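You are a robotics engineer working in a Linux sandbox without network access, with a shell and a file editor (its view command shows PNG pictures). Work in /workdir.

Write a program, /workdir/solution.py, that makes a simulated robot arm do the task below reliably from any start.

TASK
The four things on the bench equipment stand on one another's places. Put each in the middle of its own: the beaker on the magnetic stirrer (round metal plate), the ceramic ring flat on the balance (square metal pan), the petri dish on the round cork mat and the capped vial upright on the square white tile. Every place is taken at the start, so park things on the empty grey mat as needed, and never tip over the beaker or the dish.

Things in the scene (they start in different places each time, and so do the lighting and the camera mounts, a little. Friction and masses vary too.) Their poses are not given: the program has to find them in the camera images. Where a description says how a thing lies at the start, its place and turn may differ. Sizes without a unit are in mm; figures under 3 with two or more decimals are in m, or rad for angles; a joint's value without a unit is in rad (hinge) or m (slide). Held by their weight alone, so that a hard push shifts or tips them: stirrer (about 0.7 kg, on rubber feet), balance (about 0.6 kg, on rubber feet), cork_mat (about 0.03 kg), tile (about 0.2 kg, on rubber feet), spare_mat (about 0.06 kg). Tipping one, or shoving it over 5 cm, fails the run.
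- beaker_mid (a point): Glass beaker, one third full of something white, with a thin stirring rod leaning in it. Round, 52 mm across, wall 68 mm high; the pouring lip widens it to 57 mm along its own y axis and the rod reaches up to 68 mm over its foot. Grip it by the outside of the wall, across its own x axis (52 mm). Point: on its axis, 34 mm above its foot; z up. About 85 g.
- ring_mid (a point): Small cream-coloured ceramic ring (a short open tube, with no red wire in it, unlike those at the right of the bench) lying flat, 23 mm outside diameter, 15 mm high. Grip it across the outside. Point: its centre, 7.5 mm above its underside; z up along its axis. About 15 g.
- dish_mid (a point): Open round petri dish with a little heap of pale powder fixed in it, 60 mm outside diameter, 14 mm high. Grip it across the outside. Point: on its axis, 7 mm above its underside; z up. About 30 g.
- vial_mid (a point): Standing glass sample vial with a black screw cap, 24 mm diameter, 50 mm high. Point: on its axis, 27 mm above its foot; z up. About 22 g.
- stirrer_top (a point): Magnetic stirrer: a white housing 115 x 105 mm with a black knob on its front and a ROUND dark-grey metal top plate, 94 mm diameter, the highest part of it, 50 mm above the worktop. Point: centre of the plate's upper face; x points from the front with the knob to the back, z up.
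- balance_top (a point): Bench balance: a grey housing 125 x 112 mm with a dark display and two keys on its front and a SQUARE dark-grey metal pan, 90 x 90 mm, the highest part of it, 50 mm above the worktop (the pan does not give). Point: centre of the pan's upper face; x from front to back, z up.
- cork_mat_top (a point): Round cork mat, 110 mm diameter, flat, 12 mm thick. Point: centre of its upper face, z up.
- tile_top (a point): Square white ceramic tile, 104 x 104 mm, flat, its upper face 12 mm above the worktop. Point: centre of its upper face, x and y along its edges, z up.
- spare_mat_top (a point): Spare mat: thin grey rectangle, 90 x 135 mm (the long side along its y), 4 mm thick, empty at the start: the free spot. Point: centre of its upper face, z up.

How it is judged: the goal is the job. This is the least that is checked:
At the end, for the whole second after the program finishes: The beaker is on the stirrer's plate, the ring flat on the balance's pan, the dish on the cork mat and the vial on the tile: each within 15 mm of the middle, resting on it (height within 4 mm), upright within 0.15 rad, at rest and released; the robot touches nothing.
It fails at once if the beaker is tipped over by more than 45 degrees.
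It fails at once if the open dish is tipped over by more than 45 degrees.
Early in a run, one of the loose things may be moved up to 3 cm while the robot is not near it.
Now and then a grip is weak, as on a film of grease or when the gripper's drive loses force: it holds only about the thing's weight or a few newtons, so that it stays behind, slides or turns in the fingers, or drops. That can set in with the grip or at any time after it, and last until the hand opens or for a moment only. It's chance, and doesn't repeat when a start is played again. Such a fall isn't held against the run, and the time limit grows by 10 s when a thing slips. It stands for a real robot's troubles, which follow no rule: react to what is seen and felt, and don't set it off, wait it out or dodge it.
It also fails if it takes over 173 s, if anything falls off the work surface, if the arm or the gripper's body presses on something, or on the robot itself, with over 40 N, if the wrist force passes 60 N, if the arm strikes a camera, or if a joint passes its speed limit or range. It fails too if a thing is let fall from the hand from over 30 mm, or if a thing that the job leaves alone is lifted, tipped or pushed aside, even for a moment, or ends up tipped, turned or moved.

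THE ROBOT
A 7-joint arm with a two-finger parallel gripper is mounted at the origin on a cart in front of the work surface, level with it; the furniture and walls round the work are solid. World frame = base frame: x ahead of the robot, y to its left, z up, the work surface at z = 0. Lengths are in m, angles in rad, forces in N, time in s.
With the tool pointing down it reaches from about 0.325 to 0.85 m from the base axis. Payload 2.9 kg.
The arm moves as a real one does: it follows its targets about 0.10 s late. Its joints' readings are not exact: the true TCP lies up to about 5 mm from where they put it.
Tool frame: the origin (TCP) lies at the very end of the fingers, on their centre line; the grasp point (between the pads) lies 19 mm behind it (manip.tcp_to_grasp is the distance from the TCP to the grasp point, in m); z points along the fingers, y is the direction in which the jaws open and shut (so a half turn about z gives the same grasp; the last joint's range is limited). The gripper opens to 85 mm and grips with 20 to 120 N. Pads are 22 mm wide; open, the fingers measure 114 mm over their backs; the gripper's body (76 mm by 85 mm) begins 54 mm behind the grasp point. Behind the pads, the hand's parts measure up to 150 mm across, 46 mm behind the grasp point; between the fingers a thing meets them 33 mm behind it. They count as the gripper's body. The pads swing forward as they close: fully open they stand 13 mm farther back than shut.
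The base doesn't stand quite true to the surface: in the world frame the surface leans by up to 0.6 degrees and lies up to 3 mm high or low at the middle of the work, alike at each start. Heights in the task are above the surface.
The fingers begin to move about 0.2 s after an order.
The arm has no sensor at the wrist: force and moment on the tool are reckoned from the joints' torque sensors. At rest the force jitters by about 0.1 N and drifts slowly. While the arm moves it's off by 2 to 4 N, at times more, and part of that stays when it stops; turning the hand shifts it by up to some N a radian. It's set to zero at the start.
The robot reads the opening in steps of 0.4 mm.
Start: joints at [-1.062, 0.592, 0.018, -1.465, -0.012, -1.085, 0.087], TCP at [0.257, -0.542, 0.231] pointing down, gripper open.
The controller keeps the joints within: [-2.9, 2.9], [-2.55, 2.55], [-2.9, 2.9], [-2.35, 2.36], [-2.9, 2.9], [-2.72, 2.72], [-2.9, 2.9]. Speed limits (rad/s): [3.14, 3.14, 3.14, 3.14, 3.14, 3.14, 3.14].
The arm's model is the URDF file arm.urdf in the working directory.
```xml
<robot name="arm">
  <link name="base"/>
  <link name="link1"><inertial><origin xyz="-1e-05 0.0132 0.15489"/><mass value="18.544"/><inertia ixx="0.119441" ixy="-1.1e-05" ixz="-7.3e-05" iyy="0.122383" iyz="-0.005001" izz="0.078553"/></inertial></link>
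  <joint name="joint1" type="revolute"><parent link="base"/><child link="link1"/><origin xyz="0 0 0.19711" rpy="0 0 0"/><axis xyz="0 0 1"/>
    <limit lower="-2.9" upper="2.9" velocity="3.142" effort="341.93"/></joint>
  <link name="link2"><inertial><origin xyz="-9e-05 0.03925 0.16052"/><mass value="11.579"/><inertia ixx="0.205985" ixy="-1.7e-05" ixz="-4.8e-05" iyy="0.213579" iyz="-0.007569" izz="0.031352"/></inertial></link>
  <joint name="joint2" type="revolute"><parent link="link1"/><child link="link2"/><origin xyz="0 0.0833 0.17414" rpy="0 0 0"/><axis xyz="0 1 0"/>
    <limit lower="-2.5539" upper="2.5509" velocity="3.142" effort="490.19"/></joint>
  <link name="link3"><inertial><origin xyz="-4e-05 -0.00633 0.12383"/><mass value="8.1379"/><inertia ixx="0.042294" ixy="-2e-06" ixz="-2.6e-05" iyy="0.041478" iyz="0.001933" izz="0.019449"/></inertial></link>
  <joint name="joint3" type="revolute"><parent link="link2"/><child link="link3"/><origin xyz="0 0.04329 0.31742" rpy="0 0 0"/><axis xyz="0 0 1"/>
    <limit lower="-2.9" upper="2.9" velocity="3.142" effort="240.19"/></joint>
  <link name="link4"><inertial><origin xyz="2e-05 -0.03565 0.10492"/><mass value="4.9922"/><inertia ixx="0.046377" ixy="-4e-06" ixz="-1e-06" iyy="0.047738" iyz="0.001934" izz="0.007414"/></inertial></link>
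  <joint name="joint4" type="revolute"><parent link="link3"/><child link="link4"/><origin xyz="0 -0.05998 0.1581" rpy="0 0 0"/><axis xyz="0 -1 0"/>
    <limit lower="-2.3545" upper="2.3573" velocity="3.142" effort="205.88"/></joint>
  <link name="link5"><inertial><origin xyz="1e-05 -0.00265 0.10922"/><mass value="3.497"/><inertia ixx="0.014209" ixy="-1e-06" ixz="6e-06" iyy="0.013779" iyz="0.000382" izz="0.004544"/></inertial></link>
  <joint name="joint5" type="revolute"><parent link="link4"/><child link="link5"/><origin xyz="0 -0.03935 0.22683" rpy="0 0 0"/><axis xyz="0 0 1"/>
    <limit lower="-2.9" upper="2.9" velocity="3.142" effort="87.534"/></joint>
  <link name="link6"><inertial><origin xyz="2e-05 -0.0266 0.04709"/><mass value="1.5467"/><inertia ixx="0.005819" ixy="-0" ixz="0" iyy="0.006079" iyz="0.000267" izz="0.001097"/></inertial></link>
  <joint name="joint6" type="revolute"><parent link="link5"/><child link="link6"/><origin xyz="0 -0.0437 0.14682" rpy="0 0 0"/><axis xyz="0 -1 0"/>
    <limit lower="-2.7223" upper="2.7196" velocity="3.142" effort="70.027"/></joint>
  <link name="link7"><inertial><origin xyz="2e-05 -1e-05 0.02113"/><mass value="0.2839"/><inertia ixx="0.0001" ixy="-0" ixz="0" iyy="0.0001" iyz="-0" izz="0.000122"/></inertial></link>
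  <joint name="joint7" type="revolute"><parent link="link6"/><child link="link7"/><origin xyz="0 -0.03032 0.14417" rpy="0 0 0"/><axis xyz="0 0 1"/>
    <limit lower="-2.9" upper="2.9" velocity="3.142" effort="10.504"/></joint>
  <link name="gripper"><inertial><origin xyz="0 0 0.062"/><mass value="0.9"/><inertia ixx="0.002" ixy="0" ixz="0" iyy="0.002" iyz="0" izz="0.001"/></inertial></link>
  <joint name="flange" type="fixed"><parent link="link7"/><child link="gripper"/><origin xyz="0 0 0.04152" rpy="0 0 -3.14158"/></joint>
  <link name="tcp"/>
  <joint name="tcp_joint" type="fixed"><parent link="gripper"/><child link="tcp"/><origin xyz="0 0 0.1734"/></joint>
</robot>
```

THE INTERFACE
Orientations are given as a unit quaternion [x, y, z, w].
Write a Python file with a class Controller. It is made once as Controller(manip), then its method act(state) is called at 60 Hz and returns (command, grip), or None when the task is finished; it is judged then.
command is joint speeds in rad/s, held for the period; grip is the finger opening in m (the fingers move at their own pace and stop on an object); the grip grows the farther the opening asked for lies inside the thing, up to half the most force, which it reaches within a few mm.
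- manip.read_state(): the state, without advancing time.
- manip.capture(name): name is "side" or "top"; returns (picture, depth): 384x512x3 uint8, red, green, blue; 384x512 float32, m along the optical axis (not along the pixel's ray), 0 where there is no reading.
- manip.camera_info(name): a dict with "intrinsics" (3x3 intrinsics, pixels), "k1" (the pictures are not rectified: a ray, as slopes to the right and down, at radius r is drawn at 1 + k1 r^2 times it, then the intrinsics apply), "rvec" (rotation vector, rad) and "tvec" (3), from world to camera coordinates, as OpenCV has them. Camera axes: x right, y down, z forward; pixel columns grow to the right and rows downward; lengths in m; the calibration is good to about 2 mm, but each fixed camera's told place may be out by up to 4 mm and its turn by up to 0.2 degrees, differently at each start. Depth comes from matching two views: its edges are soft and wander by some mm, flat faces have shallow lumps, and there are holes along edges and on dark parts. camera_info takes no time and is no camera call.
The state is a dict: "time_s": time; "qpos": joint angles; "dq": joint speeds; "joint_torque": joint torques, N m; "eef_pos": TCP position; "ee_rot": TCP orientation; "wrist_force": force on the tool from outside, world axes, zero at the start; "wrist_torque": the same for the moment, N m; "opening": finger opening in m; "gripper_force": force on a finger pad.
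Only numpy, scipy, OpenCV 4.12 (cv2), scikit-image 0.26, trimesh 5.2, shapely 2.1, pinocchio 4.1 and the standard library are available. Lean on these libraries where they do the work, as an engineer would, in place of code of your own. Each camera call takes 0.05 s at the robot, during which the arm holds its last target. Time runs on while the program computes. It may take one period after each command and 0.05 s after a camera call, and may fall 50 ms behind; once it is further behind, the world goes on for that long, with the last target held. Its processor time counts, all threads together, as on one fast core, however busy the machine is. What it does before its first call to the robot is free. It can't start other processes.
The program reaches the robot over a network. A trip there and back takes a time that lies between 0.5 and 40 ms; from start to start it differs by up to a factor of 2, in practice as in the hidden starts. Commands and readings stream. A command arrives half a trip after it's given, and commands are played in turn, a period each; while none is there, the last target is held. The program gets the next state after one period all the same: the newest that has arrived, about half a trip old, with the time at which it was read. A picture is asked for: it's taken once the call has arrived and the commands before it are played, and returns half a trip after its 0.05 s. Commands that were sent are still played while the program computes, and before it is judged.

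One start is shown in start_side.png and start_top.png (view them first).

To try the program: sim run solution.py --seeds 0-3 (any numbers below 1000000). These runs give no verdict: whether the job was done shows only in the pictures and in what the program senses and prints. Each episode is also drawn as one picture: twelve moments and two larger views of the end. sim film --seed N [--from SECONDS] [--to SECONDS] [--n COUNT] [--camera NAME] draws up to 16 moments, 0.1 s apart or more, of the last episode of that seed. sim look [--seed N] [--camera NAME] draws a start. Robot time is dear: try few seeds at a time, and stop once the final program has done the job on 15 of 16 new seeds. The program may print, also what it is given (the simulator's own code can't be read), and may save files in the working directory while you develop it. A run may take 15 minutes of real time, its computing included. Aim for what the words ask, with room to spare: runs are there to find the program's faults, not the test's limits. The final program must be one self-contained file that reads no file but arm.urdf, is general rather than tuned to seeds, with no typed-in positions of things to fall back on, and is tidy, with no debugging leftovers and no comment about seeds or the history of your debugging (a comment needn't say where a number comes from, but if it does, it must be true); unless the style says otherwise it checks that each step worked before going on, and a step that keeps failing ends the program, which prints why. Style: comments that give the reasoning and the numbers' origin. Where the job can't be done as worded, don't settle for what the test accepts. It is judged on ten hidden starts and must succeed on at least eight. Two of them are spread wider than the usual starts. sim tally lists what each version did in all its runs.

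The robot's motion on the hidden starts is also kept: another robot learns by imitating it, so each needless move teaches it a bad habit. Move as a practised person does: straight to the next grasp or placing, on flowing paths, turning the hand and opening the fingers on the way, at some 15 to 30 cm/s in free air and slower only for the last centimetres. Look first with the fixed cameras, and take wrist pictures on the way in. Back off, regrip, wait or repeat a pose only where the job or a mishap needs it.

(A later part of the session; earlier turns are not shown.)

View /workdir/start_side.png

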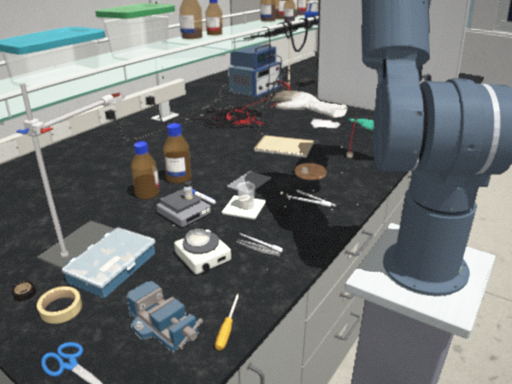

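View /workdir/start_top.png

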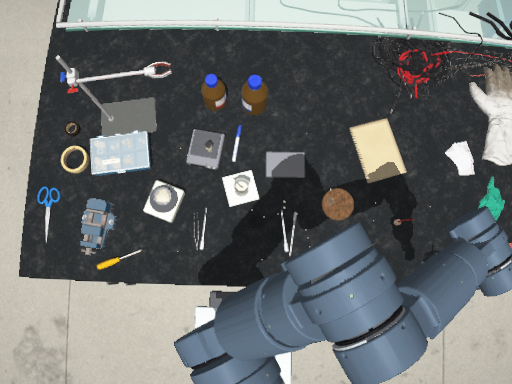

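```bash
cd /workdir/dev; mkdir -p keep; for s in 10 11 13 14 15; do cp data/run$s.pkl keep/pile$s.pkl; done; for s in 0 1 2 3 4 5 6 7 8 9; do cp data/run$s.pkl keep/; done; python3 - <<'E'
import pickle,numpy as np
A=[];B=[];C=[]
for s in range(10):
    L=pickle.load(open(f'data/run{s}.pkl','rb'))['log'];u=np.zeros(3);J=[]
    for l in L: u+=.06*(l[0]['wrist_force']-u);J.append(l[0]['wrist_force']-u)
    J=np.array(J);sp=np.r_[0,np.linalg.norm(np.diff([l[1] for l in L],axis=0),axis=1)*60]
    for k in range(1,len(L)):
        if L[k][3].startswith('place') and L[k][2]>L[k-1][2]+.005: A.append(J[k-50:k-3,2].max())
    B.append(np.linalg.norm(J[sp>.2],axis=1).max());C.append(max(np.linalg.norm(l[0]['wrist_force']) for l,v in zip(L,sp) if v>.2))
print(np.sort(A)[-8:].round(1),np.round(B,1),np.round(C,1))
E
```

Create /workdir/solution.py:
```python
"""Put the beaker, the ring, the dish and the vial each in the middle of its own place.

Seeing: depth is too lumpy for millimetres, so it only tells what is tall. Positions come from fitting
3-D outlines to the edges in the two colour pictures.
Planning: the shortest order of moves is worked out afresh from what is seen before every move.
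Moving: each move is one smooth arch. Pictures are taken while the fingers close or open, when the arm
stands anyway, and once on the way in to each grasp. Things are set down by touch.
Mishaps: a thing that slips out is looked for, picked up where it fell, and stood up if it lies.

Units are m, rad, N and s. Heights of things are counted from the bench; points of the hand are in the world.
"""
from dataclasses import dataclass, replace

import cv2
import numpy as np
import pinocchio as pin
import shapely
from scipy.optimize import linear_sum_assignment

cv2.setNumThreads(1)  # The time of all threads counts, so more of them gain nothing.

DT = 1 / 60


class Failure(Exception):
    """The job can't be carried on; the message says why."""


class Mishap(Exception):
    """A step went wrong in a way that a fresh look and another try can mend."""


def bench_z(xy):
    """World height of the bench, whose lean is the same at every start.

    The slopes are means of planes fitted to depth pictures. Touching down with the fingertips across
    the work area gave this plane to within 0.5 mm.
    """
    return -0.0036 + 0.0033 * (xy[0] - 0.55) + 0.003 * xy[1]


def distance(a, b):
    return float(np.hypot(a[0] - b[0], a[1] - b[1]))


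def bearing(xy):
    return float(np.arctan2(xy[1], xy[0]))


def heading(angle):
    return np.stack([np.cos(angle), np.sin(angle)], axis=-1)


def turn(yaw):
    return pin.rpy.rpyToMatrix(0.0, 0.0, float(yaw))


def at_height(xy, z):
    return np.concatenate([xy, np.broadcast_to(z, xy.shape[:-1])[..., None]], axis=-1)


def disc_grid(radius, step):
    ticks = np.arange(-round(radius / step), round(radius / step) + 1) * step
    offsets = np.dstack(np.meshgrid(ticks, ticks)).reshape(-1, 2)
    return offsets[np.hypot(*offsets.T) <= radius + step / 2]


# ------------------------------------------------------------------------------------------------ outlines
# An outline is an array with a row for each short piece of edge:
#   0:3 its middle    3:6 its direction and length    6:8 it shows only if this vector points at the camera
#   8   whether the inside is brighter or darker      9   radius of the cylinder whose silhouette it is
ALL, NEAR, FAR = 0, 1, -1
BRIGHT, EITHER, DARK = 1, 0, -1


def level_edge(points, normals, step, z, contrast, side):
    one = np.ones(len(points))
    return np.c_[points, z * one, normals[:, ::-1] * (-step, step), 0 * one,
                 side * normals, contrast * one, 0 * one]


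def circle(radius, z, contrast, side=ALL):
    count = int(np.clip(2 * np.pi * radius / 0.007, 16, 36))
    normals = heading((np.arange(count) + 0.5) * 2 * np.pi / count)
    return level_edge(radius * normals, normals, 2 * np.pi * radius / count, z, contrast, side)


def rectangle(length, width, z, contrast, side=ALL, shift=0.0):
    along = np.linspace(-0.85, 0.85, 8)
    return np.vstack([
        level_edge(np.c_[(nx - ny * along) * length / 2 + shift, (ny + nx * along) * width / 2],
                   np.tile((nx, ny), (8, 1)), (width if nx else length) / 8, z, contrast, side)
        for nx, ny in ((1, 0), (0, 1), (-1, 0), (0, -1))])


def flanks(radius, low, high):
    """The two sides of an upright cylinder."""
    count = max(4, int((high - low) / 0.005))
    step = (high - low) / count
    return np.array([[0, 0, low + (i + 0.5) * step, 0, 0, way * step, 0, 0, EITHER, radius]
                     for way in (1, -1) for i in range(count)])


def lying_cylinder(radius, length):
    """A cylinder on its side, its axis along x; of its ends only the upper halves can be counted on."""
    outline = np.vstack([flanks(radius, -length / 2, length / 2),
                         circle(radius, -length / 2, EITHER), circle(radius, length / 2, EITHER)])
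    outline[:, :6] = outline[:, [2, 0, 1, 5, 3, 4]]
    outline[:, 2] += radius
    return outline[outline[:, 2] >= radius]


@dataclass(eq=False)
class Station:
    """A place to put things on. xy is the middle of its upper face."""
    name: str
    top: float
    symmetry: float  # the turn after which it looks the same; 0 if round
    outline: np.ndarray
    xy: np.ndarray = None
    yaw: float = 0.0
    foot: float = 0.0
    seen_from_above: bool = False

    def region(self, lowest):
        """The area covered by its parts from a height upwards."""
        points = self.outline[self.outline[:, 2] >= lowest, :3] @ turn(self.yaw).T
        return shapely.multipoints(points[:, :2] + self.xy).convex_hull


@dataclass(eq=False)
class Thing:
    name: str
    goal: str
    width: float
    height: float
    tips: float  # height of the fingertips over its foot when gripped
    risk: float  # the detour worth making to spare it a carry, since any carry may end in a fall
    upright_outline: np.ndarray
    lying_length: float = 0.0  # how much of it shows when it lies; 0 if it must never lie
    xy: np.ndarray = None
    yaw: float = 0.0  # where the beaker's rod leans, or where the top of a lying thing points
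    foot: float = 0.0
    place: str = None
    lying: bool = False
    seen_from_above: bool = False
    checked: bool = True  # seen since it was last set down
    missing: bool = False

    @property
    def outline(self):
        return lying_cylinder(self.width / 2, self.lying_length) if self.lying else self.upright_outline

    @property
    def symmetry(self):
        return np.pi if self.lying else 0.0


def make_stations():
    """Sizes are the task's; the heights of the edges and the housings' offsets were fitted to pictures."""
    return {station.name: station for station in (
        Station("stirrer", 0.050, 2 * np.pi, np.vstack([
            rectangle(0.115, 0.105, 0.037, BRIGHT, ALL, -0.004),
            rectangle(0.115, 0.105, 0.007, BRIGHT, NEAR, -0.004),
            circle(0.047, 0.045, DARK, NEAR), circle(0.047, 0.050, EITHER, FAR)])),
        Station("balance", 0.050, 2 * np.pi, np.vstack([
            rectangle(0.125, 0.112, 0.033, BRIGHT, ALL, -0.010),
            rectangle(0.125, 0.112, 0.009, BRIGHT, NEAR, -0.010),
            rectangle(0.090, 0.090, 0.037, DARK, NEAR), rectangle(0.090, 0.090, 0.050, EITHER, FAR)])),
        Station("cork mat", 0.012, 0.0, np.vstack([
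            circle(0.055, 0.012, BRIGHT), circle(0.055, 0.004, BRIGHT, NEAR)])),
        Station("tile", 0.012, np.pi / 2, np.vstack([
            rectangle(0.104, 0.104, 0.012, BRIGHT), rectangle(0.104, 0.104, 0.006, BRIGHT, NEAR)])),
        Station("spare mat", 0.004, np.pi, rectangle(0.090, 0.135, 0.004, BRIGHT)))}


def make_things():
    """Sizes are the task's; the outlines are the edges that show through the glass, fitted to pictures.

    The flat things are gripped as low as is safe, the vial round its centre of mass, and the beaker
    high, to keep the gripper's body off the rod.
    """
    return {thing.name: thing for thing in (
        Thing("beaker", "stirrer", 0.052, 0.068, tips=0.038, risk=0.4, upright_outline=np.vstack([
            circle(0.023, 0.0015, EITHER, NEAR), flanks(0.023, 0.0015, 0.0275), circle(0.0215, 0.0275, BRIGHT),
            flanks(0.0245, 0.030, 0.064), circle(0.0275, 0.0695, BRIGHT, FAR)])),
        Thing("ring", "balance", 0.023, 0.015, tips=0.003, risk=0.15, upright_outline=np.vstack([
            circle(0.0115, 0.002, EITHER, NEAR), flanks(0.0115, 0.002, 0.014),
            circle(0.011, 0.0155, EITHER, FAR)]), lying_length=0.015),
        Thing("dish", "cork mat", 0.060, 0.014, tips=0.003, risk=0.0, upright_outline=np.vstack([
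            circle(0.0285, 0.004, EITHER, NEAR), flanks(0.0285, 0.0, 0.014),
            circle(0.0305, 0.016, EITHER, FAR), circle(0.0265, 0.0045, BRIGHT, FAR)])),
        Thing("vial", "tile", 0.024, 0.050, tips=0.014, risk=0.3, upright_outline=np.vstack([
            circle(0.011, 0.003, EITHER, NEAR), flanks(0.011, 0.003, 0.038),
            circle(0.0085, 0.0445, DARK, NEAR), circle(0.0085, 0.052, DARK, FAR)]), lying_length=0.040))}


def rod_offset(z):
    """How far the beaker's rod is from its axis at a height, as fitted to pictures."""
    return 0.013 + 0.49 * (z - 0.068)


ROD_TOP = 0.110  # The task says 0.068, but this is what the pictures show, so the hand keeps clear of it.
ROD_ANGLES = np.radians(np.arange(0, 360, 4))
TALL = 0.036  # between the heights of the flat things and of the vial and the beaker


# ------------------------------------------------------------------------------------------------ pictures
def sample(image, pixels):
    """Bilinear look-up at an array of pixel positions, which needs at least two leading axes."""
    shape = pixels.shape[:-1]
    flat = pixels.reshape(-1, shape[-1], 2).astype(np.float32, copy=False)
    values = cv2.remap(image, flat, None, cv2.INTER_LINEAR, borderMode=cv2.BORDER_REPLICATE)
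    return values.reshape(shape + image.shape[2:])


def grown(mask, pixels):
    return cv2.dilate(mask.astype(np.uint8), np.ones((2 * pixels + 1,) * 2, np.uint8)) > 0


class Camera:
    def __init__(self, name, info):
        self.name = name
        matrix = np.array(info["intrinsics"], float)
        self.focal, self.middle, self.k1 = np.diag(matrix)[:2], matrix[:2, 2], float(info["k1"])
        self.rotation = cv2.Rodrigues(np.array(info["rvec"], float))[0]
        self.centre = -self.rotation.T @ np.array(info["tvec"], float)
        pixels = np.dstack(np.meshgrid(np.arange(512.0), np.arange(384.0))).reshape(-1, 1, 2)
        slopes = cv2.undistortPoints(pixels, matrix, np.array([self.k1, 0, 0, 0])).reshape(384, 512, 2)
        self.rays = (at_height(slopes, 1.0) @ self.rotation).astype(np.float32)
        self.depth_scale = None

    def project(self, points):
        local = (points - self.centre) @ self.rotation.T
        slopes = local[..., :2] / local[..., 2:]
        return slopes * (1 + self.k1 * (slopes ** 2).sum(-1, keepdims=True)) * self.focal + self.middle

    def cover(self, points):
        """Mask of the pixels within the convex hull of some points."""
        hull = cv2.convexHull(self.project(points).round().astype(np.int32))
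        return cv2.fillConvexPoly(np.zeros(self.rays.shape[:2], np.uint8), hull, 1) > 0

    def level(self, depth):
        """Depth is off by up to about 1 % at a start. Find the scale that puts the bench at height 0."""
        rays, depth = self.rays[::4, ::4], depth[::4, ::4]
        x, y, z = np.moveaxis(self.centre + rays * depth[..., None], -1, 0)
        bench = (depth > 0) & (x > 0.3) & (x < 0.9) & (abs(y) < 0.5) & (abs(z) < 0.04)
        rays, z = rays[bench], z[bench]
        scale = self.centre[2] / (self.centre[2] - z)
        inliers = abs(z - np.median(z)) < 0.008
        for _ in range(2):
            plane = np.linalg.lstsq(rays[inliers], scale[inliers], rcond=None)[0]
            inliers = abs(rays @ plane - scale) < 0.005
        self.depth_scale = self.rays @ plane.astype(np.float32)

    def sensitivity(self, point):
        """How a point measured at a known height moves in x and y with a shift and a turn of the camera."""
        ray = point - self.centre
        return np.c_[np.eye(2), -ray[:2] / ray[2]] @ np.c_[np.eye(3), -pin.skew(ray)]

    def correct(self, shift_and_turn):
        rotation = pin.exp3(shift_and_turn[3:])
        self.centre = self.centre + shift_and_turn[:3]
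        self.rotation = self.rotation @ rotation.T
        self.rays = self.rays @ rotation.T.astype(np.float32)


class View:
    """One picture, prepared for matching outlines."""

    def __init__(self, camera, picture, depth, hand_parts):
        self.camera = camera
        self.from_above = camera.name == "top"
        if camera.depth_scale is None:
            camera.level(depth)
        self.colour = picture.astype(np.float32)
        self.depth = depth * camera.depth_scale
        self.height = np.float32(camera.centre[2]) + camera.rays[..., 2] * self.depth
        self.height[depth == 0] = np.nan
        # Holes gather round tall, thin things, so they count as high.
        self.relief = cv2.GaussianBlur(np.nan_to_num(self.height, nan=0.09), (0, 0), 1.0)
        # The arm is whatever is higher than the bottles. The hand can be low, so its place is computed.
        robot = self.height > 0.22
        for corners in hand_parts:
            robot |= camera.cover(corners)
        self.robot = grown(robot, 3 if self.from_above else 1)
        # The square root evens out the contrast of edges between light and shadow. Red less blue shows
        # the cream ring on the orange cork, where brightness doesn't.
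        red, green, blue = cv2.split(cv2.GaussianBlur(np.sqrt(self.colour), (0, 0), 0.6))
        self.tone, self.warmth = (red + green + blue) / 3, red - blue
        self.slopes = cv2.merge([cv2.Sobel(channel, -1, dx, 1 - dx, ksize=1, scale=0.5)
                                 for channel in (self.tone, self.warmth) for dx in (1, 0)])
        self.slopes[self.robot] = 0

    def lightness(self):
        """Brightness as a multiple of that of the dark bench round about."""
        green = self.colour[..., 1]
        return green / (cv2.resize(cv2.medianBlur(green[::4, ::4].astype(np.uint8), 31), green.shape[::-1]) + 1.0)

    def edge_strength(self):
        return np.linalg.norm(self.slopes, axis=-1)

    def points(self, mask):
        """x, y and height of some pixels."""
        xy = self.camera.centre[:2] + self.camera.rays[mask][:, :2] * self.depth[mask][:, None]
        return np.c_[xy, self.height[mask]]

    def trace(self, item, xy, yaws):
        """For each yaw: the pixels of an item's outline, their inward normals, and their share of its length."""
        outline = item.outline
        turns = np.array([turn(yaw).T for yaw in yaws])
        points = outline[:, :3] @ turns + np.r_[xy, bench_z(xy) + item.foot]
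        tangents, sight = outline[:, 3:6] @ turns, self.camera.centre - points
        outward = np.cross(tangents, sight)
        points = points + outline[:, 9:] * outward / np.linalg.norm(outward, axis=-1, keepdims=True)
        pixels = self.camera.project(points)
        along = self.camera.project(points + tangents) - pixels
        length = np.linalg.norm(along, axis=-1) + 1e-9
        weights = length * (((outline[:, 6:8] @ turns[:, :2, :2]) * sight[..., :2]).sum(-1) >= 0)
        return pixels, along[..., ::-1] * (1, -1) / length[..., None], weights / weights.sum(-1, keepdims=True)

    def shows(self, item):
        """Whether most of an item is hidden neither by the robot nor by anything higher than itself."""
        pixels, _, weights = self.trace(item, item.xy, [item.yaw])
        u, v = np.clip(pixels[0].round().astype(int), 0, (511, 383)).T
        hidden = self.robot[v, u] | (self.height[v, u] > item.foot + item.outline[:, 2].max() + 0.025)
        return weights[0] @ hidden < 0.3

    def rise(self, places, foot):
        """How far above foot the depth picture stands where a tall thing at each of the places would show."""
        return sample(self.relief, self.camera.project(at_height(places, foot + TALL))[None])[0] - foot

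    def match(self, item, xy, yaws, offsets):
        """How well the picture's edges bear out an item, for each yaw and each offset from xy.

        The constants were chosen on recorded pictures. A thing in plain view scores 1 to 2.
        """
        pixels, normals, weights = (part.astype(np.float32) for part in self.trace(item, xy, yaws))
        outline = item.outline
        z = item.foot + outline[:, 2].mean()
        shifts = self.camera.project(at_height(xy + offsets, z)) - self.camera.project(np.r_[xy, z])
        slopes = sample(self.slopes, pixels[:, None] + shifts.astype(np.float32)[None, :, None])
        nx, ny = normals[:, None, :, 0], normals[:, None, :, 1]
        strength = 0
        for k, sign in ((0, outline[:, 8].astype(np.float32)), (2, np.float32(EITHER))):
            across = slopes[..., k] * nx + slopes[..., k + 1] * ny
            askew = abs(slopes[..., k] * ny - slopes[..., k + 1] * nx)
            strength = strength + np.maximum(np.where(sign == EITHER, abs(across), sign * across) - 0.8 * askew, 0)
        support = np.arcsinh(strength / 0.25)
        score = (support * weights[:, None]).sum(-1)
        if isinstance(item, Thing):
            # A small outline needs support all round, or a corner of its station would outscore it.
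            score -= 0.5 * np.sqrt(((support - score[..., None]) ** 2 * weights[:, None]).sum(-1))
            if item.height > TALL and not item.lying:
                score *= np.clip((self.rise(xy + offsets, item.foot) - 0.01) / 0.02, 0.05, 1)
        return score


@dataclass
class Fit:
    xy: np.ndarray
    yaw: float
    score: float


def fit(views, item, radius, any_yaw=False):
    """Coarse-to-fine search for an item within about radius + 5 mm of where it is believed to be."""
    step = 0.004 if isinstance(item, Station) else 0.002
    if not any_yaw:
        passes = [(radius, step, [0.0])]
    elif item.symmetry > np.pi:  # The housings are nearly square: find their edges first, then their front.
        passes = [(radius, step, np.arange(0, np.pi / 2, 0.1)),
                  (0.020, step, np.add.outer(np.arange(4) * np.pi / 2, (-0.08, 0, 0.08)).ravel())]
    else:
        passes = [(radius, step, np.arange(0, item.symmetry, 0.1))]
    passes += [(0.004, 0.0015, np.linspace(-0.07, 0.07, 5)), (0.0012, 0.0004, np.linspace(-0.02, 0.02, 5))]
    xy, yaw = item.xy, item.yaw
    for radius, step, turns in passes:
        offsets, yaws = disc_grid(radius, step), yaw + np.asarray(turns if item.symmetry else [0.0])
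        scores = np.mean([view.match(item, xy, yaws, offsets) for view in views], axis=0)
        i, j = np.unravel_index(scores.argmax(), scores.shape)
        xy, yaw = xy + offsets[j], float(yaws[i])
    return Fit(xy, yaw, float(scores[i, j]))


def rod_evidence(view, beaker):
    """For each of ROD_ANGLES, how much a picture suggests that the rod leans that way.

    The lip is too small to see, but lies opposite the rod's lean. From the side the rod is a sharp bright
    line, though a lean towards the camera looks much like one away; the depth from above settles that.
    """
    def rod(low, high, shift):
        z = np.linspace(low, high, 12)
        plan = beaker.xy + shift + heading(ROD_ANGLES)[:, None] * rod_offset(z)[:, None]
        return view.camera.project(at_height(plan, bench_z(beaker.xy) + beaker.foot + z))

    def line(pixels):
        along = pixels[:, -1:] - pixels[:, :1]
        aside = 1.8 * along[..., ::-1] * (1, -1) / np.linalg.norm(along, axis=-1, keepdims=True)
        on, left, right = (sample(view.tone, pixels + k * aside) for k in (0, 1, -1))
        return np.arcsinh(np.maximum(on - np.maximum(left, right), 0) / 0.2).mean(-1)

    if view.from_above:
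        height = np.clip(np.nan_to_num(view.height - beaker.foot, nan=0.06), 0, 0.08).astype(np.float32)
        height[view.robot] = 0.03
        return 70 * np.mean([sample(height, rod(0.07, ROD_TOP, shift)).mean(-1)
                             for shift in disc_grid(0.003, 0.003)], axis=0)
    return np.max([0.5 * line(rod(0.03, 0.07, shift)) + line(rod(0.075, ROD_TOP, shift))
                   - line(rod(ROD_TOP + 0.005, ROD_TOP + 0.02, shift))
                   for shift in disc_grid(0.0015, 0.0015)], axis=0)


def cap_evidence(view, vial):
    """Positive if a lying vial's cap is at the end that its yaw points to.

    The black cap shows on a pale ground only, but the tan filling always marks the other end.
    """
    def difference(image, low, high):
        along = np.outer((1, -1), np.linspace(low, high, 4))[..., None] * heading(vial.yaw)
        points = at_height(vial.xy + along, bench_z(vial.xy) + vial.foot + vial.width / 2)
        ahead, behind = sample(image, view.camera.project(points)).mean(-1)
        return behind - ahead

    return difference(view.warmth, 0.010, 0.017) + 0.3 * difference(view.tone, 0.023, 0.028)


# ------------------------------------------------------------------------------------------------ the scene
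CELL = 0.005
PLAN = np.dstack(np.meshgrid(np.arange(0.2, 0.9, CELL), np.arange(-0.7, 0.7, CELL), indexing="ij"))
IN_REACH = abs(np.linalg.norm(PLAN, axis=-1) - 0.58) < 0.28  # the arm's 0.325 to 0.85 and a little more
SHIFT_RANGE = 0.036  # A thing may be moved by 3 cm.
OFF_MIDDLE = 0.010  # A thing seen farther out is set again: 15 mm are allowed, and seeing errs by a few.


def peaks(score, count, spacing, avoid=()):
    """The best few cells of a map over PLAN, as (xy, score), apart from each other and from some points."""
    score, found = score * IN_REACH, []
    for xy in avoid:
        score[np.linalg.norm(PLAN - xy, axis=-1) < spacing] = 0
    for _ in range(count):
        best = np.unravel_index(score.argmax(), score.shape)
        found.append((PLAN[best], float(score[best])))
        score[np.linalg.norm(PLAN - PLAN[best], axis=-1) < spacing] = 0
    return found


def patch_map(views, top, coloured):
    """Where on PLAN a station-sized patch of a given height and colour lies, with none of it round about.

    Hidden pixels don't count, so the side camera alone finds a station that the arm hides from above.
    """
    def share(inner, outer):
        ticks = np.arange(-round(outer / CELL), round(outer / CELL) + 1) * CELL
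        radius = np.hypot(*np.meshgrid(ticks, ticks))
        kernel = ((radius >= inner) & (radius <= outer)).astype(np.float32)
        matching, seen = cv2.split(cv2.filter2D(evidence, -1, kernel / kernel.sum()))
        return matching / (seen + 0.1)

    evidence = 0
    for view in views:
        visible = ~view.robot & (view.height < (np.inf if view.from_above else top + 0.02))
        level = abs(view.height - top) < (0.022 if view.from_above else 0.015)
        hits = visible & level & coloured(view.colour[..., 0] / (view.colour[..., 2] + 1), view.lightness())
        layers = np.dstack([hits, visible]).astype(np.float32)
        evidence = evidence + sample(layers, view.camera.project(at_height(PLAN, top)))
    return share(0.025, 0.052) - share(0.072, 0.088)  # The very middle is left out: a thing may stand there.


class Scene:
    """What is where. Lists of views have the top view first."""

    def __init__(self, views):
        self.stations, self.things = make_stations(), make_things()
        self.rod = np.zeros(len(ROD_ANGLES))
        self._align_cameras(views, self._find_stations(views))
        for station in self.stations.values():
            self.track_station(station, views, newly_found=True)
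        self._find_things(views)
        self.clutter = self._find_clutter(views[0])
        self.fixed_edges = [cv2.dilate(view.edge_strength() * ~self._covered(view), None) for view in views]

    def _find_stations(self, views):
        """Patches tell the kind of station and outlines tell which. Returns each camera's own fit of each."""
        groups = (  # names, height, and a test on the ratio of red to blue and on the lightness
            (("stirrer", "balance"), 0.045, lambda ratio, light: ratio > 0.74),
            (("cork mat",), 0.010, lambda ratio, light: (ratio > 1.5) & (light > 1.0)),
            (("tile", "spare mat"), 0.008, lambda ratio, light: (ratio < 1.25) & (light > 1.35)))
        sightings = {}
        for names, top, coloured in groups:
            taken = [self.stations[name].xy for name in sightings]
            spots = peaks(patch_map(views, top, coloured), len(names) + 1, 0.095, taken)
            fits, scores = {}, np.zeros((len(names), len(spots)))
            for i, j in np.ndindex(scores.shape):
                station, (xy, patch) = self.stations[names[i]], spots[j]
                guess = replace(station, xy=xy)
                fits[i, j] = [fit([view], guess, 0.028, any_yaw=True) if patch > 0.4 and view.shows(guess) else None
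                              for view in views]
                # True patches score 0.6 to 0.9 and clutter up to 0.6. This has to outweigh the outline,
                # since a station in the arm's shadow has weaker edges than clutter in the light.
                scores[i, j] = patch ** 3 * np.mean([found.score for found in fits[i, j] if found] or [0])
            for i, j in zip(*linear_sum_assignment(-scores)):
                if scores[i, j] < 0.1:
                    raise Failure(f"the {names[i]} can't be seen")
                sightings[names[i]] = fits[i, j]
                best = fits[i, j][0] or fits[i, j][1]
                self.stations[names[i]].xy, self.stations[names[i]].yaw = best.xy, best.yaw
        return sightings

    def _align_cameras(self, views, sightings):
        """Correct both cameras' told poses by the least that makes them agree on the stations."""
        top, side = (view.camera for view in views)
        spread = np.tile([0.0018] * 3 + [0.0016] * 3, 2)  # per axis, for errors of up to 4 mm and 0.2 degrees
        noise = 0.0015  # of the difference between two fits
        rows, gaps = [], []
        for name, (from_top, from_side) in sightings.items():
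            if from_top and from_side:
                point = np.r_[from_top.xy, self.stations[name].top]
                rows.append(np.c_[-top.sensitivity(point), side.sensitivity(point)] * spread / noise)
                gaps.append((from_top.xy - from_side.xy) / noise)
        if not rows:
            return
        rows, gaps, trust = np.array(rows), np.array(gaps), np.ones(len(rows))
        for _ in range(5):  # Reweighting mutes a fit that went astray.
            a, b = (rows * trust[:, None, None]).reshape(-1, 12), (gaps * trust[:, None]).ravel()
            errors = np.linalg.solve(a.T @ a + np.eye(12), a.T @ b)
            trust = 1 / np.sqrt(1 + ((rows @ errors - gaps) ** 2).sum(-1) / 4)
        top.correct((errors * spread)[:6])
        side.correct((errors * spread)[6:])

    def _find_things(self, views):
        """Try every thing on every place and take the best one-to-one assignment."""
        things = list(self.things.values())
        places = [self.stations[thing.goal] for thing in things]
        fits, scores = {}, np.zeros((len(things), len(places)))
        for j, place in enumerate(places):
            clear = [view for view in views if view.shows(place)] or views
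            for i, thing in enumerate(things):
                found = fits[i, j] = fit(clear, replace(thing, xy=place.xy, foot=place.top), 0.04)
                rise = np.mean([view.rise(found.xy[None], place.top) for view in clear])
                scores[i, j] = found.score + 0.5 * ((rise > 0.02) == (thing.height > TALL))
        for i, j in zip(*linear_sum_assignment(-scores)):
            things[i].xy, things[i].foot, things[i].place = fits[i, j].xy, places[j].top, places[j].name
            self.track_thing(things[i], views)

    def _find_clutter(self, top):
        """Tops of everything else. Pens and tweezers drown in the depth's noise, but they are bright."""
        away_from_robot = ~grown(top.robot, 4)
        high = top.points(away_from_robot & (top.height > 0.02))[::3]
        low = top.points(away_from_robot & (abs(top.height) <= 0.02) & (top.lightness() > 2.5))[::2]
        low[:, 2] = 0.012
        for station in self.stations.values():
            high = high[np.linalg.norm(high[:, :2] - station.xy, axis=1) > 0.10]
            low = low[~shapely.contains_xy(station.region(0).buffer(0.015), *low[:, :2].T)]
        points = np.vstack([high, low])
        return points[np.hypot(*points[:, :2].T) < 0.95]

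    def _covered(self, view, without=None):
        """Mask of the pixels that show things."""
        mask = np.zeros_like(view.robot)
        for thing in self.things.values():
            if thing is not without and not thing.missing:
                tops = self._tops(thing)
                mask |= view.camera.cover(np.vstack([tops, at_height(tops[:, :2], thing.foot)]))
        return grown(mask, 2)

    def track_station(self, station, views, newly_found=False):
        """Update a station from the best view of it. A side view overrules a top view only if it has moved."""
        view = next((view for view in views if view.shows(station)), None)
        if view is None:
            return
        here, found = fit([view], station, 0.0), fit([view], station, 0.016 if newly_found else SHIFT_RANGE)
        moved = newly_found or found.score > max(1.2, 1.25 * here.score)
        if moved or view.from_above or not station.seen_from_above:
            best = found if moved else here
            station.xy, station.yaw, station.seen_from_above = best.xy, best.yaw, view.from_above

    def track_thing(self, thing, views):
        """The same for a thing, from all views that show it."""
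        views = [view for view in views if view.shows(thing)]
        if not views:
            return
        here, found = fit(views, thing, 0.0), fit(views, thing, SHIFT_RANGE)
        # Shadows and corners can match fairly well, so a move also needs a poor match at the old spot.
        moved = here.score < 1.25 and found.score > max(0.8, 1.3 * here.score)
        best = found if moved else here
        thing.checked, thing.missing = True, best.score < 0.2  # The faintest true matches score over 0.3.
        if thing.missing:
            return
        if moved or views[0].from_above or not thing.seen_from_above:
            thing.xy, thing.yaw, thing.seen_from_above = best.xy, best.yaw, views[0].from_above
        if thing.name == "beaker":
            self.rod = self.rod * (0.2 if moved else 1.0) + sum(rod_evidence(view, thing) for view in views)
            thing.yaw = float(ROD_ANGLES[self.rod.argmax()])

    def set_down(self, thing, xy, turned):
        """Note that the hand has left a thing at xy, turned by some angle."""
        thing.xy, thing.yaw = xy.copy(), thing.yaw + turned
        thing.foot, thing.place = self.ground(xy)
        thing.checked = thing.seen_from_above = False
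        if thing.name == "beaker":
            self.rod = np.roll(self.rod, round(turned / ROD_ANGLES[1]))

    def ground(self, xy):
        """The height of what a thing at xy would stand on, and the station that is part of, if any."""
        for station in self.stations.values():
            for height in (station.top, float(station.outline[0, 2])):  # its face, then its housing
                if shapely.contains_xy(station.region(height), *xy):
                    return height, station.name
        return 0.0, None

    def search(self, thing, views):
        """Look for a lost thing, upright or lying, wherever there are new edges. Returns whether it was found."""
        for view, fixed in zip(views, self.fixed_edges):
            view.slopes[(view.edge_strength() < 1.5 * fixed) | self._covered(view, without=thing)] = 0
        top = views[0]
        news = cv2.GaussianBlur(np.minimum(top.edge_strength(), 2), (0, 0), 100 * thing.width)
        news = sample(news, top.camera.project(at_height(PLAN, 0.02)))
        best, best_score = None, 0.6
        for xy, _ in peaks(news * (np.linalg.norm(PLAN - thing.xy, axis=-1) < 0.35), 6, 0.03):
            for foot in {self.ground(xy + offset)[0] for offset in disc_grid(0.02, 0.02)}:
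                for lying in {False, thing.lying_length > 0}:
                    guess = replace(thing, xy=xy, foot=foot, lying=lying)
                    clear = [top] + [view for view in views[1:] if view.shows(guess)]
                    found = fit(clear, guess, 0.01 + thing.width / 2, any_yaw=lying)
                    if found.score > best_score and self.ground(found.xy)[0] == foot:
                        best, best_score = replace(guess, xy=found.xy, yaw=found.yaw), found.score
        if best is None:
            return False
        thing.xy, thing.yaw, thing.lying = best.xy, best.yaw, best.lying
        thing.foot, thing.place = self.ground(thing.xy)
        thing.missing, thing.checked, thing.seen_from_above = False, True, True
        if thing.name == "vial" and thing.lying and cap_evidence(top, thing) < 0:
            thing.yaw += np.pi
        if thing.name == "beaker":
            self.rod = sum(rod_evidence(view, thing) for view in views)
            thing.yaw = float(ROD_ANGLES[self.rod.argmax()])
        return True

    @staticmethod
    def _tops(item):
        """Points on the upper side of a station or a thing."""
        if isinstance(item, Station):
            local = np.vstack([item.outline[:, :3], at_height(disc_grid(0.04, 0.013), item.top)])
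        elif item.lying:
            local = at_height(disc_grid(item.height / 2, 0.008), item.width)
        else:
            local = np.vstack([circle(item.width / 2, item.height, EITHER)[:, :3], (0, 0, item.height)])
        if item.name == "beaker":
            local = np.vstack([local] + [(rod_offset(z), 0, z) for z in (0.09, ROD_TOP)])
        return local @ turn(item.yaw).T + np.r_[item.xy, item.foot]

    def obstacles(self, without=()):
        """Rows of x, y and height; each stands for a column from the bench up."""
        items = (*self.stations.values(), *self.things.values())
        return np.vstack([self.clutter] + [self._tops(item) for item in items if item not in without])

    def next_move(self, hand):
        """The first move, as (thing, station), of the shortest way to finish; None if all is in place."""
        def finish(waiting, at, first):
            taken = {name: place for name, (place, _) in waiting.items()}
            moves = [(name, self.things[name].goal) for name in waiting
                     if all(place != self.things[name].goal for other, place in taken.items() if other != name)]
            if not moves and "spare mat" not in taken.values():
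                moves = [(name, "spare mat") for name in waiting]
            best = (np.inf if waiting else 0.0, None)
            for name, place in moves:
                thing, source, target = self.things[name], waiting[name][1], self.stations[place].xy
                rest = {other: spot for other, spot in waiting.items() if other != name}
                if place != thing.goal:
                    rest[name] = (place, target)
                cost = distance(at, source) + distance(source, target) + thing.risk + finish(rest, target, False)[0]
                cost += first and not thing.seen_from_above  # Rather begin with one that both cameras saw.
                if cost < best[0]:
                    best = (cost, (thing, self.stations[place]))
            return best

        cost, move = finish({thing.name: (thing.place, thing.xy) for thing in self.things.values()
                             if thing.lying or distance(thing.xy, self.stations[thing.goal].xy) > OFF_MIDDLE},
                            hand, True)
        if cost == np.inf:
            raise Failure("no place is free")
        return move


# ------------------------------------------------------------------------------------------------ paths
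FREE_SPEED = 0.27
RISE_SPEED = 0.18
ACCELERATION = 0.9
# Contact is stiff and the arm stops late: a touch costs about 10 N for each cm/s, against a limit of 60 N.
CAREFUL_SPEED = 0.03  # where a touch is possible
CREEP_SPEED = 0.01  # where it is expected
MARGIN = 0.020  # The arm strays up to about 12 mm from a fast path.
OVERLAP = 9  # A stroke covers only a few mm in its first and last periods, so strokes may overlap that long.


def attitude(yaw, tilt):
    """The hand pointing down, tilted about the direction in which the jaws close."""
    return pin.rpy.rpyToMatrix(np.pi, float(tilt), float(yaw))


def pad_setback(opening):
    """How far the fingertips stand behind the TCP: an arc through the task's 13 mm and a touch at 70 mm open."""
    return np.sqrt(0.057 ** 2 - 0.006 ** 2) - np.sqrt(0.057 ** 2 - (opening / 2 - 0.006) ** 2)


def hand_discs(yaw, tilt, opening, load=None):
    """The underside of the hand as level discs: rows of x, y and height from the TCP, and radius.

    load is the radius of a held thing and how far it hangs below the TCP.
    """
    half = opening / 2
    pairs = [(half + 0.007, 0.012, 0.012), (half + 0.012, 0.050, 0.014), (max(half + 0.014, 0.046), 0.065, 0.020)]
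    middle = [(0, 0.012, 0.012), (0, 0.115, 0.045), (0, 0.16, 0.045), (0, 0.22, 0.04), (0, 0.28, 0.04), (0, 0.36, 0.07)]
    aside, back, radius = np.array(middle + pairs + [(-y, b, r) for y, b, r in pairs]).T
    centres = np.c_[0 * aside, aside, -back] @ attitude(yaw, tilt).T
    discs = np.c_[centres[:, :2], centres[:, 2] - radius, radius]
    return np.vstack([discs, (0, 0, -load[1], load[0])]) if load else discs


def gaps_beside(obstacles, discs, xy):
    """The heights of the obstacles near the hand, and their level distances from each disc."""
    near = obstacles[np.hypot(*(obstacles[:, :2] - xy).T) < (np.hypot(*discs[:, :2].T) + discs[:, 3]).max() + 0.04]
    gaps = np.linalg.norm(near[:, None, :2] - xy - discs[:, :2], axis=-1) - discs[:, 3]
    return near[:, 2:] + bench_z(xy), np.maximum(gaps, 0)


def clearance(obstacles, discs, point):
    tops, gaps = gaps_beside(obstacles, discs, point[:2])
    return np.hypot(gaps, np.maximum(point[2] + discs[:, 2] - tops, 0)).min(initial=1.0)


def clear_height(obstacles, discs, xy, margin):
    """The lowest height of the TCP over xy that keeps the hand a margin away from everything."""
    tops, gaps = gaps_beside(obstacles, discs, xy)
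    needed = tops - discs[:, 2] + np.sqrt(np.maximum(margin ** 2 - gaps ** 2, 0))
    return needed[gaps < margin].max(initial=bench_z(xy) + margin - discs[:, 2].min())


def stroke(length, top_speed, slow_ends=()):
    """The distance covered after each period of a smooth straight move.

    slow_ends holds pairs of a speed and the length of the last stretch that keeps to it. The speed eases
    off towards these in proportion to the distance left, because the arm overshoots a harder stop.
    """
    steps, speed, left = [0.0], 0.0, length
    while left > 1e-5:
        speed = min([top_speed, speed + ACCELERATION * DT, np.sqrt(2 * ACCELERATION * left)]
                    + [slow + 4.5 * max(left - stretch, 0) for slow, stretch in slow_ends])
        steps.append(min(speed * DT, left))
        left -= steps[-1]
    window = np.hanning(13)[1:-1]
    return np.cumsum(np.convolve(steps, window / window.sum()))


def arch(obstacles, discs_at, start, end, swing, slow_ends):
    """A path made of three strokes, up, across and down, overlapped as far as the obstacles allow.

    It stays as low as it can, so that a thing that slips doesn't fall far. discs_at gives the hand's discs
    for a share of the way across, on which the hand also turns by the angle swing. Returns the points, the
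    share at each, and the index of the point at which the hand is about to come down between things.
    """
    def floor(share):
        return clear_height(obstacles, discs_at(share), start[:2] + share * (end - start)[:2], MARGIN)

    length = max(distance(start, end), 0.2 * swing, 1e-3)  # This keeps turns under 1.4 rad/s.
    across = stroke(length, FREE_SPEED) / length
    checks = np.arange(OVERLAP, max(len(across) - OVERLAP, OVERLAP + 1), 3)
    floors = np.array([floor(0)] + [floor(across[k]) for k in checks] + [floor(1)])
    checks = np.r_[OVERLAP, checks, len(across) - OVERLAP]
    cruise = max(start[2], end[2], floors.max() + 0.008)
    up, down = stroke(cruise - start[2], RISE_SPEED), stroke(cruise - end[2], RISE_SPEED, slow_ends)
    across_from = max((np.searchsorted(up, floors - start[2]) - checks).max(), 0)
    down_to = np.searchsorted(down, cruise - floors)
    down_from = max((across_from + checks - down_to).max(), len(up) - 2 * OVERLAP, 0)
    ticks = np.arange(max(len(up), across_from + len(across), down_from + len(down)))
    rise, share, fall = (part[np.clip(ticks - first, 0, len(part) - 1)]
                         for part, first in ((up, 0), (across, across_from), (down, down_from)))
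    points = at_height(start[:2] + share[:, None] * (end - start)[:2], start[2] + rise - fall)
    return points, share, down_from + down_to[-1]


class Arm:
    """Keeps the joints' targets, of which the commanded speeds are the changes."""

    # The controller's targets begin at the task's start joints. The first readings sag 8 mm below them.
    START = (-1.062, 0.592, 0.018, -1.465, -0.012, -1.085, 0.087)
    # Averaged over ten starts, things set down were seen this much farther out and round than the readings said.
    FARTHER, ROUND = 0.003, 0.005
    # Joint 3 is the spare one. Kept all but still, it holds the elbow up, out of the way of the bench.
    FREEDOM = np.array([1, 1, 0.05, 1, 1, 1, 1])
    TOP_SPEED = 2.5  # of the 3.14 rad/s allowed

    def __init__(self):
        self.model = pin.buildModelFromUrdf("arm.urdf")
        self.data = self.model.createData()
        self.tcp = self.model.getFrameId("tcp")
        self.joints = np.array(self.START)
        reading, self.rotation = self._pose(self.joints)
        self.point = self.true_point(reading)

    def true_point(self, reading):
        return turn(self.ROUND) @ (reading + self.FARTHER * np.r_[heading(bearing(reading)), 0])

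    def _pose(self, joints):
        pin.framesForwardKinematics(self.model, self.data, joints)
        return self.data.oMf[self.tcp].translation.copy(), self.data.oMf[self.tcp].rotation.copy()

    def move_to(self, point, rotation):
        """The joint speeds that take the target to a nearby pose in one period."""
        joints = self.joints.copy()
        for _ in range(3):
            reading, turned = self._pose(joints)
            error = np.r_[point - self.true_point(reading), pin.log3(rotation @ turned.T)]
            jacobian = self.FREEDOM * pin.computeFrameJacobian(self.model, self.data, joints, self.tcp,
                                                               pin.LOCAL_WORLD_ALIGNED)
            joints += self.FREEDOM * (jacobian.T @ np.linalg.solve(jacobian @ jacobian.T + 1e-5 * np.eye(6), error))
        joints = np.clip(joints, self.model.lowerPositionLimit + 0.03, self.model.upperPositionLimit - 0.03)
        step = (joints - self.joints) / max(1.0, abs(joints - self.joints).max() / (self.TOP_SPEED * DT))
        if np.linalg.norm(point - self.true_point(self._pose(self.joints + step)[0])) > 0.01:
            raise Failure("the arm can't reach there")
        self.joints, self.point, self.rotation = self.joints + step, np.array(point), rotation
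        return step / DT


# ------------------------------------------------------------------------------------------------ the job
MAX_OPENING = 0.085
FINGER_ROOM = 0.028  # added to a thing's width: 14 mm a side, for errors of a few mm
SQUEEZE = 0.003  # Asking for this much less than the width grips firmly, and the fingers visibly close on a loss.
TOUCH_FORCE = 5.0  # In slow descents the force strays under 4 N from its running mean.
BUMP_FORCE = 18.0  # about twice the most that it reads in free motion
OVERRUN = 0.004  # A weak grip can't pass on the touch, so a placing ends this far past where it is expected.
RIGHTING_TILT = np.pi / 4  # half the quarter turn at the grasp and half at the placing, to clear the bench at both
MAX_TRIES = 7  # for each thing; two are needed without mishaps, and three more to stand one up
STILL = np.zeros(7)


class Controller:
    """The steps are generators that yield the joint speeds for one period at a time."""

    def __init__(self, manip):
        self.manip = manip
        self.arm = Arm()
        self.cameras = [Camera(name, manip.camera_info(name)) for name in ("top", "side")]
        self.yaw, self.tilt = bearing(self.arm.rotation[:, 0]), 0.0
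        self.grip = MAX_OPENING
        self.held = None
        self.grasp_yaw = 0.0
        self.state = self.scene = None
        self.usual_force = np.zeros(3)
        self.script = self._job()

    def act(self, state):
        self.state = state
        self.usual_force += 0.06 * (state["wrist_force"] - self.usual_force)  # follows the drift within 0.3 s
        try:
            return next(self.script), self.grip
        except StopIteration:
            return None
        except Failure as reason:
            print(f"Giving up: {reason}.")
            return None

    def _job(self):
        self.scene = Scene(self._look())
        things = self.scene.things.values()
        tries = {thing: 0 for thing in things}
        while True:
            for thing in things:
                if thing.missing:
                    yield from self._search(thing)
            move = self.scene.next_move(self.arm.point)
            if move is None:
                yield from self._check_result()
                if not any(thing.missing for thing in things) and self.scene.next_move(self.arm.point) is None:
                    return
                continue
            thing, station = move
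            tries[thing] += 1
            if tries[thing] > MAX_TRIES:
                raise Failure(f"the {thing.name} is still not in place after {MAX_TRIES} tries")
            try:
                yield from self._pick(thing)
                yield from self._place(thing, station)
            except Mishap as mishap:
                print(f"At {self.state['time_s']:.1f} s {mishap}.")
                yield from self._recover(thing)

    # -------------------------------------------------------------------------------------------- senses
    def _look(self, names=("top", "side")):
        box = np.array([(x, y, z) for x in (-1, 1) for y in (-1, 1) for z in (0, -1)], float)
        parts = [box * (0.013, 0.009, 0.05) + (0, side * (self.state["opening"] / 2 + 0.008), 0) for side in (-1, 1)]
        parts += [box * (0.03, 0.075, 0.06) - (0, 0, 0.05), box * (0.04, 0.04, 0.2) - (0, 0, 0.07)]
        hand = [part @ self.arm.rotation.T + self.arm.point for part in parts]
        return [View(camera, *self.manip.capture(camera.name), hand) for camera in self.cameras if camera.name in names]

    def _survey(self, without=None):
        """Update everything but the thing between the fingers. This also checks the last thing set down."""
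        views = self._look()
        for station in self.scene.stations.values():
            self.scene.track_station(station, views)
        for thing in self.scene.things.values():
            if thing is not without:
                self.scene.track_thing(thing, views)

    def _touching(self):
        return self.state["wrist_force"][2] - self.usual_force[2] > TOUCH_FORCE

    def _bumped(self):
        """A force that is both new and large; the end of a press is new only."""
        force = self.state["wrist_force"]
        return min(np.linalg.norm(force), np.linalg.norm(force - self.usual_force)) > BUMP_FORCE

    def _empty(self):
        """The fingers have reached the opening asked for. A grip that is merely weak still holds them apart."""
        return self.state["opening"] < self.grip + 0.0008 and self.state["gripper_force"] < 1.0

    # -------------------------------------------------------------------------------------------- motions
    def _wait(self, seconds, until=lambda: False):
        for _ in range(round(seconds / DT)):
            if until():
                return True
            yield STILL
        return False

    def _route(self, end, yaw, tilt, opening, slow_ends, load=None):
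        """An arch to a pose, as arguments for _step, and the index at which its last descent begins."""
        first = np.array([self.yaw, self.tilt, self.grip])
        change = np.array([yaw, tilt, opening]) - first

        def setting(share):  # The fingers change once the hand is under way, clear of what it has left.
            return first + change * (share, share, share > 0.02)

        points, shares, descent = arch(self.scene.obstacles(without=(self.held,)),
                                       lambda share: hand_discs(*setting(share), load),
                                       self.arm.point, end, np.hypot(change[0], 2 * change[1]), slow_ends)
        askew = pin.log3(attitude(self.yaw, self.tilt).T @ self.arm.rotation)  # The start pose isn't quite plumb.
        return [(point, *setting(share), (1 - share) * askew) for point, share in zip(points, shares)], descent

    def _step(self, point, yaw, tilt, opening, askew):
        self.yaw, self.tilt, self.grip = yaw, tilt, float(opening)
        return self.arm.move_to(point, attitude(yaw, tilt) @ pin.exp3(askew))

    def _give_way(self):
        """Call the target back to where the arm is, or it would go on pressing to catch up."""
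        yield self.arm.move_to(self.arm.true_point(self.state["eef_pos"]), self.arm.rotation)

    def _rise(self, least=0.0):
        """Go straight up until the side camera can see under the hand."""
        start, discs = self.arm.point, hand_discs(self.yaw, self.tilt, self.grip)
        clear = clear_height(self.scene.obstacles(without=(self.held,)), discs, start[:2], 2 * MARGIN)
        for rise in stroke(max(clear - start[2], least), RISE_SPEED):
            yield self.arm.move_to(start + (0, 0, rise), self.arm.rotation)

    def _step_aside(self, xy, other_side=False):
        """Swing the arm out of the top camera's view of a spot, at the height at which it starts.

        To the right it also leaves the side camera's view free, but there is room for that only from the middle.
        """
        to_right = (bearing(xy) > -0.35) != other_side
        angle = np.clip(bearing(xy) + (-0.85 if to_right else 0.7), -1.15, 0.9)
        yield from self._rise()
        yaw = np.clip(self.yaw, angle - 2.0, angle + 2.0)
        for pose in self._route(np.r_[0.55 * heading(angle), 0.22], yaw, 0.0, self.grip, ())[0]:
            yield self._step(*pose)
            if self._bumped():
                raise Failure("the arm bumped into something while getting out of the cameras' way")
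        yield from self._wait(0.15)  # The arm arrives that much later than its target.

    def _best_yaw(self, thing, point, tilt, opening, along=None, either_way=True):
        """The yaw nearest the present one that leaves room for the fingers, and that room.

        along asks for the hand's x axis to lie in that direction, or in the opposite one if either_way.
        """
        support = self.scene.stations.get(self.scene.ground(point[:2])[1])
        obstacles = self.scene.obstacles(without=(thing, support))
        if along is None:
            yaws = self.yaw + np.radians(np.arange(-180, 181, 6))
        else:
            yaws = along + np.pi * np.arange(-6, 7, 1 if either_way else 2)
        yaws = yaws[abs(yaws - bearing(point)) <= (2.3 if either_way else np.pi)]  # Joint 7 stays in its range.
        room = np.array([clearance(obstacles, hand_discs(yaw, tilt, opening), point) for yaw in yaws])
        cost = abs(yaws - self.yaw) + 400 * np.maximum(0.012 - room, 0)
        if tilt:  # Leaning to or from the base would take the wrist too near or too far, so lean sideways.
            cost += 20 * np.maximum(abs(np.cos(yaws - bearing(point))) - 0.5, 0)
        return float(yaws[cost.argmin()]), float(room[cost.argmin()])

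    def _grasp_pose(self, thing, opening):
        """Point, yaw and tilt for gripping a thing where it is."""
        floor = bench_z(thing.xy) + thing.foot
        if not thing.lying:
            point = np.r_[thing.xy, floor + thing.tips - pad_setback(thing.width)]
            along = thing.yaw if thing.name == "beaker" else None  # The jaws then close clear of lip and rod.
            return point, self._best_yaw(thing, point, 0.0, opening, along)[0], 0.0
        # To stand it up the hand leans over its top end. Of the two yaws that do so, joint 7 likes the one
        # nearer the bearing.
        flipped = np.cos(thing.yaw - bearing(thing.xy)) < 0
        tilt = -RIGHTING_TILT if flipped else RIGHTING_TILT
        from_middle = self._tips(thing, tilt) - thing.lying_length / 2
        point = np.r_[thing.xy + from_middle * heading(thing.yaw), floor + self._tips(thing, tilt, lying=True)]
        yaw, room = self._best_yaw(thing, point, tilt, opening, thing.yaw + np.pi * flipped, either_way=False)
        if room > 0.004 and abs(np.cos(yaw - bearing(point))) < 0.6:
            return point, yaw, tilt
        # It lies awkwardly for that, so it is first taken from above and laid down better.
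        point = np.r_[thing.xy, floor + self._tips(thing, 0.0, lying=True)]
        return point, self._best_yaw(thing, point, 0.0, opening, thing.yaw)[0], 0.0

    @staticmethod
    def _tips(thing, tilt, lying=False):
        """Height of the fingertips' middle over the ground. A corner of the tilted, 22 mm wide pads is lower."""
        return max(0.003 + 0.011 * abs(np.sin(tilt)), 0.0 if lying else thing.tips)

    def _pick(self, thing):
        opening = min(thing.width + FINGER_ROOM, MAX_OPENING)
        for _ in range(3):
            if (yield from self._approach(thing, opening)):
                break
        else:
            raise Mishap(f"the {thing.name} wouldn't keep still")
        self._survey(without=thing)
        for _ in range(2):
            yield from self._wait(1.0, lambda: self.state["opening"] < thing.width + 0.0005)
            if (yield from self._wait(0.2, lambda: self.state["gripper_force"] > 15)):
                break
            if self._empty():
                raise Mishap(f"the fingers missed the {thing.name}")
            print(f"At {self.state['time_s']:.1f} s the grip on the {thing.name} was weak.")
            self.grip = thing.width + 0.008
            yield from self._wait(1.0, lambda: self.state["opening"] > thing.width + 0.004)
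            self.grip = thing.width - SQUEEZE
        else:
            raise Mishap(f"the fingers got no firm hold of the {thing.name}")
        if self.state["opening"] > thing.width + 0.006:
            raise Mishap(f"the fingers caught something wider than the {thing.name}")
        self.held, self.grasp_yaw = thing, self.yaw

    def _approach(self, thing, opening):
        """Bring the fingers round a thing and start closing them. Stops short, giving False, if it has moved."""
        aim = thing.xy
        poses, descent = self._route(*self._grasp_pose(thing, opening), opening, [(CREEP_SPEED, 0.0)])
        for k, (point, yaw, tilt, grip, askew) in enumerate(poses):
            # The fingers start 0.2 s after an order and the arm is 0.1 s late, so they can be told early.
            yield self._step(point, yaw, tilt, thing.width - SQUEEZE if k >= len(poses) - 8 else grip, askew)
            if self._bumped():
                yield from self._give_way()
                raise Mishap(f"the hand bumped into something on its way to the {thing.name}")
            if k == descent and not thing.lying:
                self.scene.track_thing(thing, self._look(["side"]))
                if thing.missing:
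                    raise Mishap(f"the {thing.name} was gone")
                if distance(thing.xy, aim) > 0.006:
                    return False
        return True

    def _place(self, thing, station):
        opening = min(thing.width + FINGER_ROOM, MAX_OPENING)
        tilt = -self.tilt  # A quarter turn, if the thing was taken at a tilt to stand it up.
        thing.lying = thing.lying and not tilt
        tips = self._tips(thing, tilt, thing.lying)
        below_tcp = tips - pad_setback(thing.width)
        point = np.r_[station.xy, bench_z(station.xy) + station.top + below_tcp - OVERRUN]
        along = bearing(point) + np.pi / 2 if thing.lying else None  # as it must lie to be stood up
        yaw = self._best_yaw(thing, point, tilt, opening, along)[0]
        # A weak grip may have let it slide down unnoticed, so it can touch early, by most of the length held.
        slide = min(0.024, (thing.width if thing.lying else thing.height) - tips)
        slow_ends = [(CREEP_SPEED, OVERRUN + 0.0015), (CAREFUL_SPEED, OVERRUN + slide)]
        load = (0.03 if thing.lying or tilt else thing.width / 2, below_tcp + slide / 3)
        for _ in range(3):
            if (yield from self._carry(point, self._route(point, yaw, tilt, self.grip, slow_ends, load)[0], slide)):
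                break
            print(f"At {self.state['time_s']:.1f} s the {thing.name} bumped into something.")
            load = (load[0], load[1] + 0.025)
            yield from self._rise(0.025)
        else:
            raise Failure(f"the way to the {station.name} is blocked")
        self._let_go(thing, self.arm.point, opening)
        yield from self._give_way()
        self._survey(without=thing)
        if not (yield from self._wait(1.5, lambda: self.state["opening"] > thing.width + 0.003)):
            raise Failure("the fingers don't open")

    def _carry(self, end, poses, slide):
        """Follow a route until the held thing touches down. Gives False if it meets something else."""
        for pose in poses:
            yield self._step(*pose)
            if self._empty():
                raise Mishap(f"the {self.held.name} slipped from the fingers")
            if self._touching() and np.linalg.norm(self.arm.point - end) < OVERRUN + slide:
                return True
            if self._bumped():
                yield from self._give_way()
                return False
        return True

    def _let_go(self, thing, point, opening):
        self.scene.set_down(thing, point[:2], self.yaw - self.grasp_yaw)
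        self.held, self.grip = None, opening

    # -------------------------------------------------------------------------------------------- checks
    def _recover(self, thing):
        """After a mishap, free the hand and find out where the thing is now."""
        opening = min(thing.width + FINGER_ROOM, MAX_OPENING)
        if self.held:
            hand = self.arm.true_point(self.state["eef_pos"])
            self._let_go(thing, hand, opening)
            # If it left the fingertips just over the ground it is still standing there, under the hand.
            fall = hand[2] - bench_z(hand) - thing.foot - thing.height
            thing.missing = fall > 0.02 or self.tilt != 0
        else:
            self.grip = opening
            yield from self._wait(1.0, lambda: self.state["opening"] > thing.width + 0.003)
            thing.checked = False
        yield from self._rise(0.02)
        if not (thing.missing or thing.lying):
            self._survey()
        thing.missing = thing.missing or thing.lying or not thing.checked

    def _search(self, thing):
        for other_side in (False, True):
            yield from self._step_aside(thing.xy, other_side)
            self._survey(without=thing)
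            if self.scene.search(thing, self._look()):
                return
        raise Failure(f"the {thing.name} can't be found" + ("" if thing.lying_length else " standing upright"))

    def _check_result(self):
        """Lift the hand clear and look. It moves farther only if a thing hasn't been seen since it was set down."""
        yield from self._rise()
        self._survey()
        for thing in self.scene.things.values():
            if not thing.checked:
                yield from self._step_aside(thing.xy)
                self._survey()
```

```text
[1.7 1.7 1.9 2.  2.  2.  2.1 2.4] [ 6.8  8.3  7.   6.  12.5  7.3  8.2  5.3  4.8  6.1] [4.5 4.6 4.7 5.9 5.5 5.  7.6 5.4 6.7 6. ]
```

```text
Existing file was successfully overwritten at /workdir/solution.py
```

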